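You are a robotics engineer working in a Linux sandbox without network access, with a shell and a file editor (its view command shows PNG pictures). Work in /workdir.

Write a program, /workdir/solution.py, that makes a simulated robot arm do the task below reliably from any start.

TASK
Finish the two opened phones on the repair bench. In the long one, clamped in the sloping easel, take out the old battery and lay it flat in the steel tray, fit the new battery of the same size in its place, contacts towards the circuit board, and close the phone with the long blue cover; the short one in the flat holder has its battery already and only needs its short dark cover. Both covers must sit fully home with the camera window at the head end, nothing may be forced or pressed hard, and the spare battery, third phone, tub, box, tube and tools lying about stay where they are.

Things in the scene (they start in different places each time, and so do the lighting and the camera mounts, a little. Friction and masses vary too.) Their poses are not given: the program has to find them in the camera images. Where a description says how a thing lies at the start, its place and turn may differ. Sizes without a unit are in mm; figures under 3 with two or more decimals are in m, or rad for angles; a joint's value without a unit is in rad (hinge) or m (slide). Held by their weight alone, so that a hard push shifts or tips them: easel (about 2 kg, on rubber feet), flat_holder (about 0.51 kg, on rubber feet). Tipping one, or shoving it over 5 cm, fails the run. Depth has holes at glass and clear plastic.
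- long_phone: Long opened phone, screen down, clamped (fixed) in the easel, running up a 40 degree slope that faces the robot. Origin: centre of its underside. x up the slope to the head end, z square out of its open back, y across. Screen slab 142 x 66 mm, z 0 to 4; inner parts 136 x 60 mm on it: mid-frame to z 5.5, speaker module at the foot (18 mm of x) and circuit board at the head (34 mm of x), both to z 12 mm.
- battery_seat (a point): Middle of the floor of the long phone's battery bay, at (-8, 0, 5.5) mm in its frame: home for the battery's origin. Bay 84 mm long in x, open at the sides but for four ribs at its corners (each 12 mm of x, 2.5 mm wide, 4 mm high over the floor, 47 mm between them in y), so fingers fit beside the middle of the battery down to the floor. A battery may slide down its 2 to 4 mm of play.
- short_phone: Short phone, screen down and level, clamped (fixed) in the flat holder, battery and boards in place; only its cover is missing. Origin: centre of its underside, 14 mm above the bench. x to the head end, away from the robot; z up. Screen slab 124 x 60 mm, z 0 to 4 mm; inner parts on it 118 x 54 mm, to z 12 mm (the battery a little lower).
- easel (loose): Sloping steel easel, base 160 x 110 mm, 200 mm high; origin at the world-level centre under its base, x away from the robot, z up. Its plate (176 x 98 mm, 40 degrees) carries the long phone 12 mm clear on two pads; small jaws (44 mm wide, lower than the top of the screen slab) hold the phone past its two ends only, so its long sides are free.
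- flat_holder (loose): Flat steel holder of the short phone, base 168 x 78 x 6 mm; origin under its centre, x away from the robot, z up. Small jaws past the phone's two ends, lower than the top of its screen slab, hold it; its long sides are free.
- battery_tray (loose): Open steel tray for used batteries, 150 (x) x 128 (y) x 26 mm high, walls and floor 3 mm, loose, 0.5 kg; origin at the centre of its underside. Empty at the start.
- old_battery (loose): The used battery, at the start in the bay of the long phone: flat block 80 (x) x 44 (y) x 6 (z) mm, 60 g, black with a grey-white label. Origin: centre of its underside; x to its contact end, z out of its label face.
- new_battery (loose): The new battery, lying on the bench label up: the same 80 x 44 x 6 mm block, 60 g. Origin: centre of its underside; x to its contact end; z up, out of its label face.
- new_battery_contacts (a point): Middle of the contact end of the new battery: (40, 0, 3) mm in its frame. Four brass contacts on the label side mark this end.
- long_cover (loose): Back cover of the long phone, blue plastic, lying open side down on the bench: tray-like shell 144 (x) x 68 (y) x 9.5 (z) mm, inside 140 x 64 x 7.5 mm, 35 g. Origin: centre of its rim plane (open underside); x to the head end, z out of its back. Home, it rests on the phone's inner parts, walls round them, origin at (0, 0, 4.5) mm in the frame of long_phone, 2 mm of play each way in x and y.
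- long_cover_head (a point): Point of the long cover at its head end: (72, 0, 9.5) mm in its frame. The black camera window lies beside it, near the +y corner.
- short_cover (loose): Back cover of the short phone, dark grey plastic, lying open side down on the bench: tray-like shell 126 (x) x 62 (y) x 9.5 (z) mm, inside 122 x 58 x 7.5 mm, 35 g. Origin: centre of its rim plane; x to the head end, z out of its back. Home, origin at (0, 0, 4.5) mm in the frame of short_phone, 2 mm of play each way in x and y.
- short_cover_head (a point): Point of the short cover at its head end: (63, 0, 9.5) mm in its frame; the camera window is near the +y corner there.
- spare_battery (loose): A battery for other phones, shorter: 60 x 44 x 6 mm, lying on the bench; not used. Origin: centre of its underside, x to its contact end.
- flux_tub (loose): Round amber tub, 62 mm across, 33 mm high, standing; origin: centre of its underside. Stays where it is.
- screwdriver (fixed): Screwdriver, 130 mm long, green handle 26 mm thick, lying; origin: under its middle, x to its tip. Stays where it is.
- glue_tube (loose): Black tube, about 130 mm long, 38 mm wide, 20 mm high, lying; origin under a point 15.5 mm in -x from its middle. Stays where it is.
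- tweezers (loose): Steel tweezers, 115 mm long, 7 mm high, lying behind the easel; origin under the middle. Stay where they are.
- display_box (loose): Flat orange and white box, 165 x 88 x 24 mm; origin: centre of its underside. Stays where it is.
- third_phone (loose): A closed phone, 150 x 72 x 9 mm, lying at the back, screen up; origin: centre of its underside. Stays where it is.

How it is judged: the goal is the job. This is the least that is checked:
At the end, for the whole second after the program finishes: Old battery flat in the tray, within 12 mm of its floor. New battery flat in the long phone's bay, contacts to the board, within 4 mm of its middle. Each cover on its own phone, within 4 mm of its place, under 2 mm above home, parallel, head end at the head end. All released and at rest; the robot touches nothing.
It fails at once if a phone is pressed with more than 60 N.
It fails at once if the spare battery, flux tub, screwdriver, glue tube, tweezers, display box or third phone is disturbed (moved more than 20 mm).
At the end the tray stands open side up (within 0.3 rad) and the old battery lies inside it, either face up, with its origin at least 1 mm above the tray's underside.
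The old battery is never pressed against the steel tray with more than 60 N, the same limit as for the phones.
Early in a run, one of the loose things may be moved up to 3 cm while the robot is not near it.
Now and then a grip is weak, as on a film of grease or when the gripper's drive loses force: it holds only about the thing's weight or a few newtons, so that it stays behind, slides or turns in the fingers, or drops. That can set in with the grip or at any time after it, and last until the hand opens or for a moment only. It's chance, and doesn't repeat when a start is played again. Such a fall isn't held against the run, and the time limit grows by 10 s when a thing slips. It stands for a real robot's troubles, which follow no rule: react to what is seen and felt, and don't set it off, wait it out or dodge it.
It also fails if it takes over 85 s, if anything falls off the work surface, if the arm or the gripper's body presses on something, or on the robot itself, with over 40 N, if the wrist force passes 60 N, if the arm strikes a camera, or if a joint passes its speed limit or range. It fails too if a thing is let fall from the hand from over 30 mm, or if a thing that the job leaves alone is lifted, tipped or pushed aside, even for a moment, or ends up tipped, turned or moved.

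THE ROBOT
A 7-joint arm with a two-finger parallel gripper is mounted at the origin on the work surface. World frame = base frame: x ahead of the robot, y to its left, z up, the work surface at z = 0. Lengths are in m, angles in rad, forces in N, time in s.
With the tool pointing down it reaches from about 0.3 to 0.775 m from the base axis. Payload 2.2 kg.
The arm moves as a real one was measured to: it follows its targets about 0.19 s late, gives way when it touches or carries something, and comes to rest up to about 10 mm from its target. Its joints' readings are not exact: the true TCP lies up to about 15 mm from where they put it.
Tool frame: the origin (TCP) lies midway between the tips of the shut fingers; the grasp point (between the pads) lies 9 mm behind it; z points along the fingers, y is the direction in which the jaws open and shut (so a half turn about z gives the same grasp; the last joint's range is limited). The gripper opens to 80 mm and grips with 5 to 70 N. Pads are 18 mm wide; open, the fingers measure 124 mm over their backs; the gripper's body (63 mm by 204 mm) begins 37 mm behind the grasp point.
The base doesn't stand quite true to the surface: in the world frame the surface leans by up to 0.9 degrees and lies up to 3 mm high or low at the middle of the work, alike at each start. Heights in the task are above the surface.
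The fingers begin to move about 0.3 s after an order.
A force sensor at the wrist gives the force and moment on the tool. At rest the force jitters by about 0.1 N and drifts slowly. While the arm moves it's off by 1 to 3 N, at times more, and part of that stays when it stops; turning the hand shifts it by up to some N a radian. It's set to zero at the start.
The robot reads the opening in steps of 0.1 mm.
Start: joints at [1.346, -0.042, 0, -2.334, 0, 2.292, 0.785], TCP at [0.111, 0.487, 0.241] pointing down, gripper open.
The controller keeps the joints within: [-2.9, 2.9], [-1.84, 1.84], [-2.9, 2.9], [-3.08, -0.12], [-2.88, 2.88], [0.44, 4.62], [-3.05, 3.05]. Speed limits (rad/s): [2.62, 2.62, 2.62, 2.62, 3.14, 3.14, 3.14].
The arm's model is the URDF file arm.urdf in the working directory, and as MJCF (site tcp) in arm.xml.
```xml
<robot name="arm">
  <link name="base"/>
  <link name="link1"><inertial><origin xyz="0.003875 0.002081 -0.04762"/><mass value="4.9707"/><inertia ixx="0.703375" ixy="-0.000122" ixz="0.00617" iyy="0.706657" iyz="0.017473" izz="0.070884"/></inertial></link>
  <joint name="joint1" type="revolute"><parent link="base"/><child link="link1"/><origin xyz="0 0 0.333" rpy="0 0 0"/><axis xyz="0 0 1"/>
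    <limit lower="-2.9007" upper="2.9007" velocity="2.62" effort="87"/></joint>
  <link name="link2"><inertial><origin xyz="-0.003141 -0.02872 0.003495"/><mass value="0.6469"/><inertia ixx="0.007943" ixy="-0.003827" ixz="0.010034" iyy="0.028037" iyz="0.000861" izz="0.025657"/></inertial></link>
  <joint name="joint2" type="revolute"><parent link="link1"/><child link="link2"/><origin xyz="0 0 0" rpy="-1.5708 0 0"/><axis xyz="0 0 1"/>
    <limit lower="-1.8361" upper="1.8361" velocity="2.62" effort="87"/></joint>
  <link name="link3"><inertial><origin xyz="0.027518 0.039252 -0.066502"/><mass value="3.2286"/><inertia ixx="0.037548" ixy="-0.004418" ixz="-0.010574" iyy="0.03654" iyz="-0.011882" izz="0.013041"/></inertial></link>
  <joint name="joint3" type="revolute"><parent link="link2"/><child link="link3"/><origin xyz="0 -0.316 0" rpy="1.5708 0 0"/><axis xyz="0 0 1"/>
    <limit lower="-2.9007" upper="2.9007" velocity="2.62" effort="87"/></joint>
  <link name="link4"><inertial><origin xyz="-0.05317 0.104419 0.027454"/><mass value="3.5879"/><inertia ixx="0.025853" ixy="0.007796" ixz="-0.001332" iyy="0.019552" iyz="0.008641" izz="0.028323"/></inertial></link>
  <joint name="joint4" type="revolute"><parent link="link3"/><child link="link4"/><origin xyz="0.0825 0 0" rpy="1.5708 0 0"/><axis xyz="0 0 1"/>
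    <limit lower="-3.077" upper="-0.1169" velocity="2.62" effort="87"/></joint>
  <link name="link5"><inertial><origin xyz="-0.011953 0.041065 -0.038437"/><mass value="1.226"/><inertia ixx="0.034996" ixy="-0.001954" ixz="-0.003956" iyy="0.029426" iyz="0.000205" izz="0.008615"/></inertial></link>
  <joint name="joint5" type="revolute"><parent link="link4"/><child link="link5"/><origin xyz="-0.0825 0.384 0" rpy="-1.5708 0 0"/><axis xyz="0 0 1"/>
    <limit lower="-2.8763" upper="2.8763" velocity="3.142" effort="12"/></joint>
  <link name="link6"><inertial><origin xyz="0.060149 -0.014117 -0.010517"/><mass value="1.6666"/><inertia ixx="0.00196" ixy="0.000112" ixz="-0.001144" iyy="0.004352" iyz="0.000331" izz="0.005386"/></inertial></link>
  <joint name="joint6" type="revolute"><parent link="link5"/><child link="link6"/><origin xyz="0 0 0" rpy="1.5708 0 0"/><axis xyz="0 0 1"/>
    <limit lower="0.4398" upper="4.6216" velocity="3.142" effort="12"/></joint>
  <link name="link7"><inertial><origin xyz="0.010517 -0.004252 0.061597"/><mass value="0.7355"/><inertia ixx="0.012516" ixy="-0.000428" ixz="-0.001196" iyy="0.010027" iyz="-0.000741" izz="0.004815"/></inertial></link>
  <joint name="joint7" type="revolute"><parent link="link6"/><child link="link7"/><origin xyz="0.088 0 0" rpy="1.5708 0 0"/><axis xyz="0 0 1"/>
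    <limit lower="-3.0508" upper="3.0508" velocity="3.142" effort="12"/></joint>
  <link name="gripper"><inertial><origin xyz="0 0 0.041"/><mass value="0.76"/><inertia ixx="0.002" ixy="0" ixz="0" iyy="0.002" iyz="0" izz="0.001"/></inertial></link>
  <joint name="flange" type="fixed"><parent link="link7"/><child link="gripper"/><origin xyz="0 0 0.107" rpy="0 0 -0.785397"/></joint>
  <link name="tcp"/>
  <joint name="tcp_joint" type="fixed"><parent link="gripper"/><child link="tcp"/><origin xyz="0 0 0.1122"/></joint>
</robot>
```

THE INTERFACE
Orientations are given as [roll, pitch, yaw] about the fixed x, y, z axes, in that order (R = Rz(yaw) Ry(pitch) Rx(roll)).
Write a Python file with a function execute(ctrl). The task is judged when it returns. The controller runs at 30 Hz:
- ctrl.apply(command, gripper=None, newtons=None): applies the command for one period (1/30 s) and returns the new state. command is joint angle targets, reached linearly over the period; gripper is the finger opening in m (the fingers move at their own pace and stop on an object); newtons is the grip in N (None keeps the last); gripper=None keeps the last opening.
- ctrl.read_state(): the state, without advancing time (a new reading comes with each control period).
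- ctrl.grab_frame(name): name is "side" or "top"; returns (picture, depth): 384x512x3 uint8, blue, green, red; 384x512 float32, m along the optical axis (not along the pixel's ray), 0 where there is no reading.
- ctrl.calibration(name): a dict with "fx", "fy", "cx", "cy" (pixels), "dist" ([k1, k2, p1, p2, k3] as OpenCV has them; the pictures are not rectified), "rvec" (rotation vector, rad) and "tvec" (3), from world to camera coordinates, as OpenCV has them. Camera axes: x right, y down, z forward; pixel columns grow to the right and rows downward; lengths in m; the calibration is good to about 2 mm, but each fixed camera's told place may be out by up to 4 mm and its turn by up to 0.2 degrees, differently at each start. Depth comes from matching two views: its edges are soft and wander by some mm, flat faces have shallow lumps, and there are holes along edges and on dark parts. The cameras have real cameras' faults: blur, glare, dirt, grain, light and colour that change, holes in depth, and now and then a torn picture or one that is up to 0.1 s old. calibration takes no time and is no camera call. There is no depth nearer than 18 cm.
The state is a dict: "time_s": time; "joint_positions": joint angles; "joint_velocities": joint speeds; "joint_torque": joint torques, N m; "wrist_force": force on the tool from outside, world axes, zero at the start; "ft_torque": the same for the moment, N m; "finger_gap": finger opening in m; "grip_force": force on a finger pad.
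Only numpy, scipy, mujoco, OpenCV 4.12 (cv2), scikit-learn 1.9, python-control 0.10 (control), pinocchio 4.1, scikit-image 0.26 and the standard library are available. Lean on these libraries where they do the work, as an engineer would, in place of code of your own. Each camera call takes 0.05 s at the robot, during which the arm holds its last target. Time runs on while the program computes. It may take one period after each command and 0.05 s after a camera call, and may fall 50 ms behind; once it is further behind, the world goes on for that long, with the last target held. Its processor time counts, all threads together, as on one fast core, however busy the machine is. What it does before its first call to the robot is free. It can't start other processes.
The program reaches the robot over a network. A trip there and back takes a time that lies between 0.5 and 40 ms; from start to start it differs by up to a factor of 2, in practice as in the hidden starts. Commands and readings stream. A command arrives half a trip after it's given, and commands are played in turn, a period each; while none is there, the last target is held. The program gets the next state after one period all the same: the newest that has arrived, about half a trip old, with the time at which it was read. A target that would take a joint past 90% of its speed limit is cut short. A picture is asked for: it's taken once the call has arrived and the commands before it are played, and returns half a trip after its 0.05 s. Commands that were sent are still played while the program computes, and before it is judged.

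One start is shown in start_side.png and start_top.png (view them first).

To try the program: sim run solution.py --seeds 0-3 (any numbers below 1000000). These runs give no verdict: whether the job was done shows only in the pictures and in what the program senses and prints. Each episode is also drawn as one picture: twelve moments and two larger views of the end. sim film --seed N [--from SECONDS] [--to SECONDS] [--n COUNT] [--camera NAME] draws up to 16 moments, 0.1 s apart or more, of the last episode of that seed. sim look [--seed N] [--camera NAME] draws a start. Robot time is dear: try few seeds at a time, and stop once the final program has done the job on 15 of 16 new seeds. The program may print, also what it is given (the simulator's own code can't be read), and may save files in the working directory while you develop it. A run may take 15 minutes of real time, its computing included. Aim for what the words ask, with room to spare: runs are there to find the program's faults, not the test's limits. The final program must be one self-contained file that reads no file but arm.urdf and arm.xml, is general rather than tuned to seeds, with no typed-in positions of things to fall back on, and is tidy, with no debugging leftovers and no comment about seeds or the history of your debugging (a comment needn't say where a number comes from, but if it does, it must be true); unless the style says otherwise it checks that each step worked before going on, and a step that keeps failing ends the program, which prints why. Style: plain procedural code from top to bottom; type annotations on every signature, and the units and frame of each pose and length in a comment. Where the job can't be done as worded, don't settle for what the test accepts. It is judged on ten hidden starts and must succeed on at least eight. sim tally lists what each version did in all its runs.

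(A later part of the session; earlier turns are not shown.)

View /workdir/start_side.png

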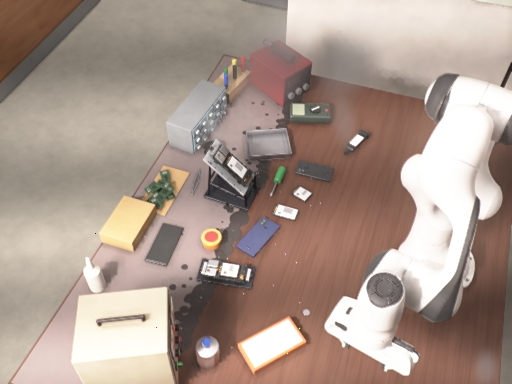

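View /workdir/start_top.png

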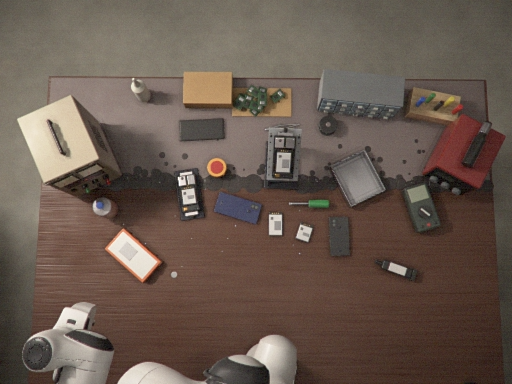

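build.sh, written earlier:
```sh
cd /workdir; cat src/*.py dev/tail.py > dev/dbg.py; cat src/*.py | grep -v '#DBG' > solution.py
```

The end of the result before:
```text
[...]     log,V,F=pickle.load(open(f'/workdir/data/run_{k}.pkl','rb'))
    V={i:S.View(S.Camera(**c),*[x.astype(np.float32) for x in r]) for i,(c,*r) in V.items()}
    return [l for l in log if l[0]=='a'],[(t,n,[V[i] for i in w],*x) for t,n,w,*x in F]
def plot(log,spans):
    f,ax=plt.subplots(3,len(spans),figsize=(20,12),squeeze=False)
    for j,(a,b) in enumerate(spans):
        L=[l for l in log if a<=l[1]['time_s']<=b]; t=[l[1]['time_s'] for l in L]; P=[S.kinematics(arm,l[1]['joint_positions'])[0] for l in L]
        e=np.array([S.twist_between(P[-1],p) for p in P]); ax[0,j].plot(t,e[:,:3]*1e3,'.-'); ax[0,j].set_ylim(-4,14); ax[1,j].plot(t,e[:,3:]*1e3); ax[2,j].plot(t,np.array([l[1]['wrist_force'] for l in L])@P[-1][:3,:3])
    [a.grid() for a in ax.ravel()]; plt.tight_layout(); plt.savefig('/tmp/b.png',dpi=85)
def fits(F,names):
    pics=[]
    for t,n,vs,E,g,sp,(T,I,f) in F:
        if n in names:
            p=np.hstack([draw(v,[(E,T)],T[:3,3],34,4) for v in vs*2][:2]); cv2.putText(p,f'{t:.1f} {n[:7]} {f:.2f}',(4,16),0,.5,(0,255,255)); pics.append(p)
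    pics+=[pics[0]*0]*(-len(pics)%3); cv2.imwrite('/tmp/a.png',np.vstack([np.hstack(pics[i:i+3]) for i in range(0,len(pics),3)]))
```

```bash
cd /workdir && cat > /tmp/e1.py <<'E'
import sys; sys.path.insert(0,'dev')
from ed import *
sub('src/b_shapes.py',"[(x - 8, x + 8, -49, 49, 0, 0, 140 + 0.84 * x) for x in range(-56, 70, 8)]","[(x - 8, x + 8, -49, 49, 0, 0, 130 + 0.84 * x) for x in range(-44, 82, 8)]")
sub('src/c_vision.py',"""        steps = np.clip(np.rint(tries""","""        tries[0] = centres[0]
        steps = np.clip(np.rint(tries""")
cut('src/e_scene.py','def search(','def first_survey','''def search(scene: Scene, shape: Shape, allowed: Array) -> tuple[Array | None, float]:
    """Pose of a thing lying on the bench among the allowed map cells, and the share of its edges that is found.

    The pose is None if the thing is not seen there.
    """
    views = scene.views[:1] if shape in (EASEL, HOLDER) else scene.views
    allowed = allowed.copy()
    for _ in range(3):
        if not allowed.any():
            break
        pose, score = match(views, scene.heights, shape, allowed)
        if score < 0.35 or (shape is BATTERY and score < 0.7):
            break
        if not len(shape.edges):
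            return pose, 0.0
        allowed &= ~around(pose, 0.06)
        pose, _, found = fit_edges(views, shape.edges, pose, ON_BENCH * (1.6 if shape is EASEL else 1))
        if shape in (LONG_COVER, SHORT_COVER):
            pose = max(pose, pose @ turn(z=np.pi), key=lambda way: window_contrast(views, shape, way))
            pose, _, found = fit_edges(views, shape.edges, pose, ON_BENCH / 2)
            found *= window_contrast(views, shape, pose) > WINDOW_SEEN
        if found > {TRAY: 0.4, EASEL: 0.5}.get(shape, 0.62):
            return pose, found
    return None, 0.0


''')
sub('src/e_scene.py',"pose = search(scene, shape, unclaimed(scene, name))\n        if pose is None:\n            raise","pose, _ = search(scene, shape, unclaimed(scene, name))\n        if pose is None:\n            raise")
cut('src/e_scene.py','def refind(','def home_of','''def refind(scene: Scene, name: str) -> bool:
    """Renew the pose of a thing on the bench, which may have been moved a little; False if it is not seen."""
    shape, last = scene.things[name]
    views = scene.views[:1] if shape in (EASEL, HOLDER) else scene.views
    pose, _, found = fit_edges(views, shape.edges, last, ON_BENCH / 2)
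    stayed = found > 0.6 and np.linalg.norm(pose[:3, 3] - last[:3, 3]) < 0.003
    elsewhere, found_there = search(scene, shape, around(last, 0.05) & unclaimed(scene, name))
    print('  refind',name,round(found,2),(twist_between(last,pose)*1e3).round(1)[[0,1,5]],round(found_there,2),None if elsewhere is None else (twist_between(last,elsewhere)*1e3).round(1)[[0,1,5]])#DBG
    if not stayed or found_there > found + 0.05:
        pose = elsewhere
    if pose is not None:
        scene.things[name] = (shape, pose)
    return pose is not None


''')
cut('src/g_hand.py','def renew_easel(','def slide_free','''def check_easel(scene: Scene) -> None:
    """Setback if the easel's head end, with the hand hovering over it, is not where it was."""
    last = scene.things[EASEL.name][1]
    pose, _, found = fit_edges(scene.views[:1], EASEL.edges, last, ON_BENCH / 2)
    print('  easel',round(found,2),(twist_between(last,pose)*1e3).round(1)[[0,1,5]])#DBG
    if found < 0.6 or np.abs(twist_between(last, pose)[:2]).max() > 0.003:
        raise Setback("the easel is not seen where it was")


''')
sub('src/g_hand.py','renew_easel(scene)','check_easel(scene)')
sub('src/z_main.py','search(scene, shape, inside) is not None','search(scene, shape, inside)[0] is not None')
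sub('src/z_main.py','pose = search(scene, shape, unclaimed(scene, part.name))','pose, _ = search(scene, shape, unclaimed(scene, part.name))')
sub('src/z_main.py','search(scene, BATTERY_BACK, unclaimed(scene, part.name))','search(scene, BATTERY_BACK, unclaimed(scene, part.name))[0]')
cut('src/z_main.py','def in_view_for','def attempt','''def stands_of(part: Part) -> tuple[Shape, ...]:
    """The stands that a part leaves or goes to."""
    return (EASEL, TRAY) if part is OLD_BATTERY else (part.stand,)


def in_view_for(scene: Scene, parts: tuple[Part, ...]) -> list[tuple[Shape, Array]]:
    """The things that must be seen to deal with these parts."""
    names = {thing.name for part in parts for thing in (part, *stands_of(part))}
    return [scene.things[name] for name in sorted(names) if name in scene.things]


def renew(arm: Arm, scene: Scene, part: Part) -> None:
    """Renew the poses of a part and of its stands from the newest pictures."""
    for stand in stands_of(part):
        if not refind(scene, stand.name):
            print(f"the {stand.name} is not seen well; keeping its last pose")
    on_bench = part.name in scene.things and scene.things[part.name][1][2, 3] < 0.002
    if not (on_bench and refind(scene, part.name)):
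        find_again(arm, scene, part)


''')
sub('src/g_hand.py','''    corner[2] = -0.006
    touched = touched or glide(arm, seating_pose(arm, home, corner, 0), 0.012, 2 * TOUCH, up)''','''    corner[2] = -0.009
    touched = touched or glide(arm, seating_pose(arm, home, corner, 0), 0.014, 1.6 * TOUCH, up)''')
sub('src/g_hand.py','OVERSHOOT = 0.003 ','OVERSHOOT = 0.0035')
E
python3 /tmp/e1.py; sh dev/build.sh; cd dev; export OMP_NUM_THREADS=1 OPENBLAS_NUM_THREADS=1; python3 t18.py; grep -n "search(" *.py | grep -v dbg | head
```

```text
[[ -2.  -1.  -2.  -0.   1.   2.   2.   1.  -3.  -1.   1.  -0.   2.   1.  -1.  -3.   0.  -2.  -3.   3.  -5.   1.  -3.  -2.]
 [  1.   1.   2.  -4.   2.   6.  -1.   5.  -4.   1.  -1.   3.   2.  -4.   0.   3.  -1.   5.  -9.   6.   1.  -1.  -6.   3.]
 [ 15.  -5. -30.  56. -10. -21. -52. -83. -14. -15. -46. -11.  27. -51.   1. -12.  59. -28. 133. -25. -13.  54.  33. -30.]]
exp3.py:787:def search(scene: Scene, shape: Shape, allowed: Array) -> Array | None:
exp3.py:818:        pose = search(scene, shape, unclaimed(scene, name))
exp3.py:857:        pose = search(scene, shape, around(last, 0.05) & unclaimed(scene, name))
t17.py:10:        msg.clear(); r=S.search(sc,sh,al)
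```

```bash
cd /workdir && grep -H -E "^ *log|inspect|then" /tmp/out_*.txt | cut -c1-140; ls data | head -50; cd dev;  export OMP_NUM_THREADS=1 OPENBLAS_NUM_THREADS=1; python3 t9.py | cut -c1-150
```

```text
/tmp/out_1.txt:      inspect 0.94 [-1.9  0.2 -0.2 -0.2 14.4  0.8] 6.6333
/tmp/out_1.txt:         then 0.94 [-1.5  0.1 -0.  -0.   0.   0.5]
/tmp/out_1.txt:      inspect 0.91 [-2.4  0.6 -0.  -0.4 18.8  2.4] 18.2917
/tmp/out_1.txt:         then 0.93 [-2.   0.4 -0.  -0.   0.   1.3]
/tmp/out_1.txt:      inspect 0.83 [ 0.4 -0.6 -0.1 -0.3 16.1  0.5] 21.2833
/tmp/out_1.txt:         then 0.87 [ 0.8 -0.3 -0.  -0.   0.  -0.3]
/tmp/out_1.txt:      inspect 0.85 [-0.  -0.3  0.2  0.1 -9.3  0.6] 25.2417
/tmp/out_1.txt:         then 0.85 [-0.4 -0.2  0.   0.  -0.  -0.3]
/tmp/out_1.txt:      inspect 0.86 [ 0.7  1.  -0.  -0.6 17.2  1.2] 39.4
/tmp/out_1.txt:         then 0.88 [ 1.1  0.6 -0.  -0.   0.   1.4]
/tmp/out_1.txt:      inspect 0.84 [ 0.1 -0.6 -0.  -0.5 17.9 -0.3] 42.425
/tmp/out_1.txt:         then 0.86 [ 0.5 -0.3 -0.  -0.   0.  -0.5]
/tmp/out_1.txt:      inspect 0.9 [-0.6 -0.3 -0.2 -0.6 23.9 -0. ] 45.7167
/tmp/out_1.txt:         then 0.88 [ 0.1 -0.1 -0.  -0.   0.  -0.1]
/tmp/out_1.txt:      inspect 0.9 [ 0.7  1.   0.  -0.6 18.2  2.4] 59.575
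/tmp/out_1.txt:         then 0.9 [ 1.1  0.6 -0.  -0.   0.   1.7]
/tmp/out_1.txt:      inspect 0.86 [ 0.1 -0.7 -0.  -0.4 18.6  0.3] 62.5583
/tmp/out_1.txt:         then 0.85 [ 0.5 -0.3 -0.  -0.   0.  -0.4]
/tmp/out_1.txt:      inspect 0.88 [ 0.  -0.3  0.1 -0.4 18.7  1.4] 65.85
/tmp/out_1.txt:         then 0.89 [ 0.4 -0.2 -0.  -0.   0.   0.1]
/tmp/out_1.txt:    log 00.45343
/tmp/out_12.txt:      inspect 0.98 [-2.2  0.5  0.1  0.1 -3.1  0.5] 6.65
/tmp/out_12.txt:         then 0.95 [-2.3  0.3  0.   0.  -0.   0.6]
/tmp/out_12.txt:      inspect 0.94 [-2.3 -0.8 -0.2 -0.2 17.3 -2.5] 17.8917
/tmp/out_12.txt:         then 0.94 [-1.9 -0.4 -0.  -0.   0.  -1.2]
/tmp/out_12.txt:      inspect 0.73 [ -0.9   0.5   0.1   0.1 -73.1  15.1] 32.9917
/tmp/out_12.txt:      inspect 0.61 [-0.2 -1.1  0.8 -0.2  2.4 -2.8] 45.6833
/tmp/out_12.txt:         then 0.64 [-0.9 -0.8  0.   0.  -0.  -3.1]
/tmp/out_12.txt:      inspect 0.63 [ 0.4  0.1  1.  -0.2 13.3  1.8] 54.45
/tmp/out_12.txt:         then 0.58 [0.  0.  0.  0.  0.  1.4]
/tmp/out_12.txt:      inspect 0.69 [ 0.6  0.2  1.  -0.4 11.3  1.2] 63.3
/tmp/out_12.txt:         then 0.66 [ 0.1  0.   0.   0.  -0.   1.1]
/tmp/out_12.txt:      inspect 0.71 [-2.6 -0.5  1.2 -0.6 10.4  2.3] 80.8417
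/tmp/out_12.txt:         then 0.66 [-3.2 -0.4  0.   0.  -0.   0.2]
/tmp/out_12.txt:    log 00.20875
/tmp/out_21.txt:      inspect 1.0 [-2.5  1.3  0.1 -0.2 -1.5  1.8] 6.4833
/tmp/out_21.txt:         then 1.0 [-2.6  0.8 -0.  -0.   0.   1.8]
/tmp/out_21.txt:      inspect 0.96 [-2.1 -0.6 -0.1 -0.4 12.7 -0.4] 17.65
/tmp/out_21.txt:         then 0.96 [-1.8 -0.3 -0.  -0.   0.  -0.6]
/tmp/out_21.txt:      inspect 0.8 [  2.7  -0.6  -0.3   0.2   8.4 -10.6] 31.175
/tmp/out_21.txt:         then 0.81 [ 2.9 -0.6 -0.   0.   0.  -5.6]
/tmp/out_21.txt:      inspect 0.91 [  0.6  -0.9  -0.2   0.  -17.3  -4.8] 43.2667
/tmp/out_21.txt:         then 0.91 [ 0.3 -0.8  0.   0.  -0.  -6.1]
/tmp/out_21.txt:    log 00.26518
arm.npy
exp1.pkl
hand_00.13527.pkl
hand_00.31339.pkl
hand_00.33822.pkl
hand_00.37184.pkl
hand_00.45343.pkl
p2.pkl
poses.pkl
rec_00.02360.pkl
rec_00.05671.pkl
rec_00.10931.pkl
rec_00.12622.pkl
rec_00.12912.pkl
rec_00.13527.pkl
rec_00.18155.pkl
rec_00.20663.pkl
rec_00.20875.pkl
rec_00.24496.pkl
rec_00.26518.pkl
rec_00.31339.pkl
rec_00.31791.pkl
rec_00.33565.pkl
rec_00.33822.pkl
rec_00.37184.pkl
rec_00.37999.pkl
rec_00.39644.pkl
rec_00.40941.pkl
rec_00.42169.pkl
rec_00.45343.pkl
rec_00.46999.pkl
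rec_00.47737.pkl
rec_00.50981.pkl
run_00.20875.pkl
run_00.26518.pkl
run_00.33822.pkl
run_00.37184.pkl
run_00.45343.pkl
0 | easel 0.90 f0.65 f0.93 | flat  0.91 f0.99 | tray 0.59 f0.78 | batte 0.93 f1.00 | long  0.86 f1.00 w4.8 w6.5 f1.00 w6.5 f0.92 f0.93 | short 0.70 f0
1 | easel 0.91 f0.96 f1.00 | flat  0.91 f0.94 | tray 0.60 f0.98 | batte 0.94 f0.92 | long  0.86 f1.00 w6.6 w7.4 f1.00 w7.4 f0.92 f0.92 | short 0.62 f0
2 | easel 0.89 f0.94 f0.97 | flat  0.86 f0.95 | tray 0.62 f0.97 | batte 0.95 f1.00 | long  0.90 f1.00 w2.3 w2.8 f1.00 w2.8 f0.84 f0.85 | short 0.67 f0
3 | easel 0.90 f0.89 f1.00 | flat  0.89 f0.97 | tray 0.62 f0.96 | batte 0.94 f0.88 | long  0.90 f1.00 w4.1 w5.9 f1.00 w4.1 f0.83 f0.85 | short 0.76 f0
4 | easel 0.89 f0.83 f0.97 | flat  0.86 f0.90 | tray 0.55 f0.62 | batte 0.93 f0.95 | long  0.88 f1.00 w4.1 w5.7 f1.00 w4.1 f0.80 f0.81 | short 0.69 f0
5 | easel 0.91 f0.94 f0.90 | flat  0.91 f0.91 | tray 0.62 f0.60 | batte 0.95 f1.00 | long  0.84 f0.97 w6.6 w9.2 f0.97 w9.2 f0.87 f0.90 | short 0.81 f0
6 | easel 0.90 f0.95 f0.97 | flat  0.89 f0.94 | tray 0.62 f0.94 | batte 0.95 f0.88 | long  0.83 f1.00 w2.8 w2.2 f1.00 w2.8 f0.90 f0.91 | short 0.75 f0
7 | easel 0.90 f0.95 f0.93 | flat  0.88 f0.93 | tray 0.65 f0.78 | batte 0.94 f1.00 | long  0.88 f1.00 w4.6 w6.2 f1.00 w4.6 f0.94 f0.95 | short 0.72 f0
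8 | easel 0.89 f0.84 f0.93 | flat  0.88 f0.96 | tray 0.67 f0.90 | batte 0.96 f1.00 | long  0.91 f1.00 w5.4 w5.4 f1.00 w5.4 f0.82 f0.87 | short 0.67 f0
9 | easel 0.90 f0.87 f0.98 | flat  0.83 f0.83 | tray 0.59 f0.96 | batte 0.93 f0.92 | long  0.82 f1.00 w2.3 w3.3 f1.00 w3.2 f0.66 f0.83 | short 0.70 f0
10 | easel 0.91 f0.86 f1.00 | flat  0.90 f0.96 | tray 0.64 f0.85 | batte 0.93 f0.97 | long  0.87 f1.00 w4.3 w2.6 f1.00 w2.6 f0.94 f0.93 | short 0.69 f
11 | easel 0.89 f0.90 f1.00 | flat  0.88 f0.90 | tray 0.64 f0.85 | batte 0.93 f0.97 | long  0.76 f1.00 w4.9 w6.7 f1.00 w6.7 f0.95 f0.95 | short 0.77 f
12 | easel 0.89 f0.81 f0.92 | flat  0.85 f0.93 | tray 0.59 f0.84 | batte 0.94 f1.00 | long  0.86 f0.98 w4.2 w4.0 f0.98 w4.0 f0.81 f0.86 | short 0.71 f
13 | easel 0.87 f0.86 f0.95 | flat  0.88 f0.95 | tray 0.67 f0.76 | batte 0.95 f1.00 | long  0.87 f1.00 w4.2 w5.5 f1.00 w5.5 f0.86 f0.89 | short 0.69 f
14 | easel 0.89 f0.89 f0.97 | flat  0.85 f0.91 | tray 0.64 f0.75 | batte 0.88 f0.90 | long  0.81 f0.99 w2.2 w3.7 f1.00 w3.7 f0.78 f0.77 | short 0.74 f
15 | easel 0.91 f0.87 f0.93 | flat  0.85 f0.93 | tray 0.62 f0.91 | batte 0.91 f0.95 | long  0.87 f1.00 w4.7 w3.7 f1.00 w3.7 f0.80 f0.84 | short 0.63 f
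16 | easel 0.90 f0.83 f0.95 | flat  0.81 f0.93 | tray 0.56 f0.63 | batte 0.91 f0.95 | long  0.86 f1.00 w5.5 w5.3 f1.00 w5.4 f0.86 f0.87 | short 0.76 f
17 | easel 0.90 f0.82 f1.00 | flat  0.90 f0.95 | tray 0.59 f0.62 | batte 0.92 f1.00 | long  0.87 f1.00 w3.6 w2.1 f1.00 w3.7 f0.97 f0.97 | short 0.71 f
18 | easel 0.90 f0.82 f0.97 | flat  0.86 f0.92 | tray 0.70 f0.92 | batte 0.95 f1.00 | long  0.83 f1.00 w3.0 w4.0 f1.00 w3.0 f0.84 f0.92 | short 0.77 f
19 | easel 0.89 f0.96 f0.90 | flat  0.88 f0.93 | tray 0.58 f0.69 | batte 0.94 f1.00 | long  0.86 f1.00 w4.8 w5.2 f1.00 w4.8 f0.92 f0.93 | short 0.78 f
20 | easel 0.88 f0.81 f1.00 | flat  0.90 f0.94 | tray 0.53 f0.99 | batte 0.92 f0.97 | long  0.85 f1.00 w4.1 w3.5 f1.00 w3.5 f0.92 f0.93 | short 0.69 f
21 | easel 0.90 f0.93 f0.95 | flat  0.85 f0.92 | tray 0.58 f0.85 | batte 0.86 f1.00 | long  0.78 f1.00 w1.8 w1.9 f1.00 w1.9 f0.97 f0.95 | short 0.74 f
22 | easel 0.90 f0.94 f0.98 | flat  0.84 f0.98 | tray 0.70 f0.93 | batte 0.97 f1.00 | long  0.76 f0.82 w4.9 w9.0 f0.82 w9.0 f0.92 f0.93 | short 0.70 f
23 | easel 0.90 f0.94 f0.97 | flat  0.88 f0.95 | tray 0.58 f0.63 | batte 0.93 f1.00 | long  0.88 f1.00 w4.3 w4.7 f1.00 w4.3 f0.59 f0.75 | short 0.67 f
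```

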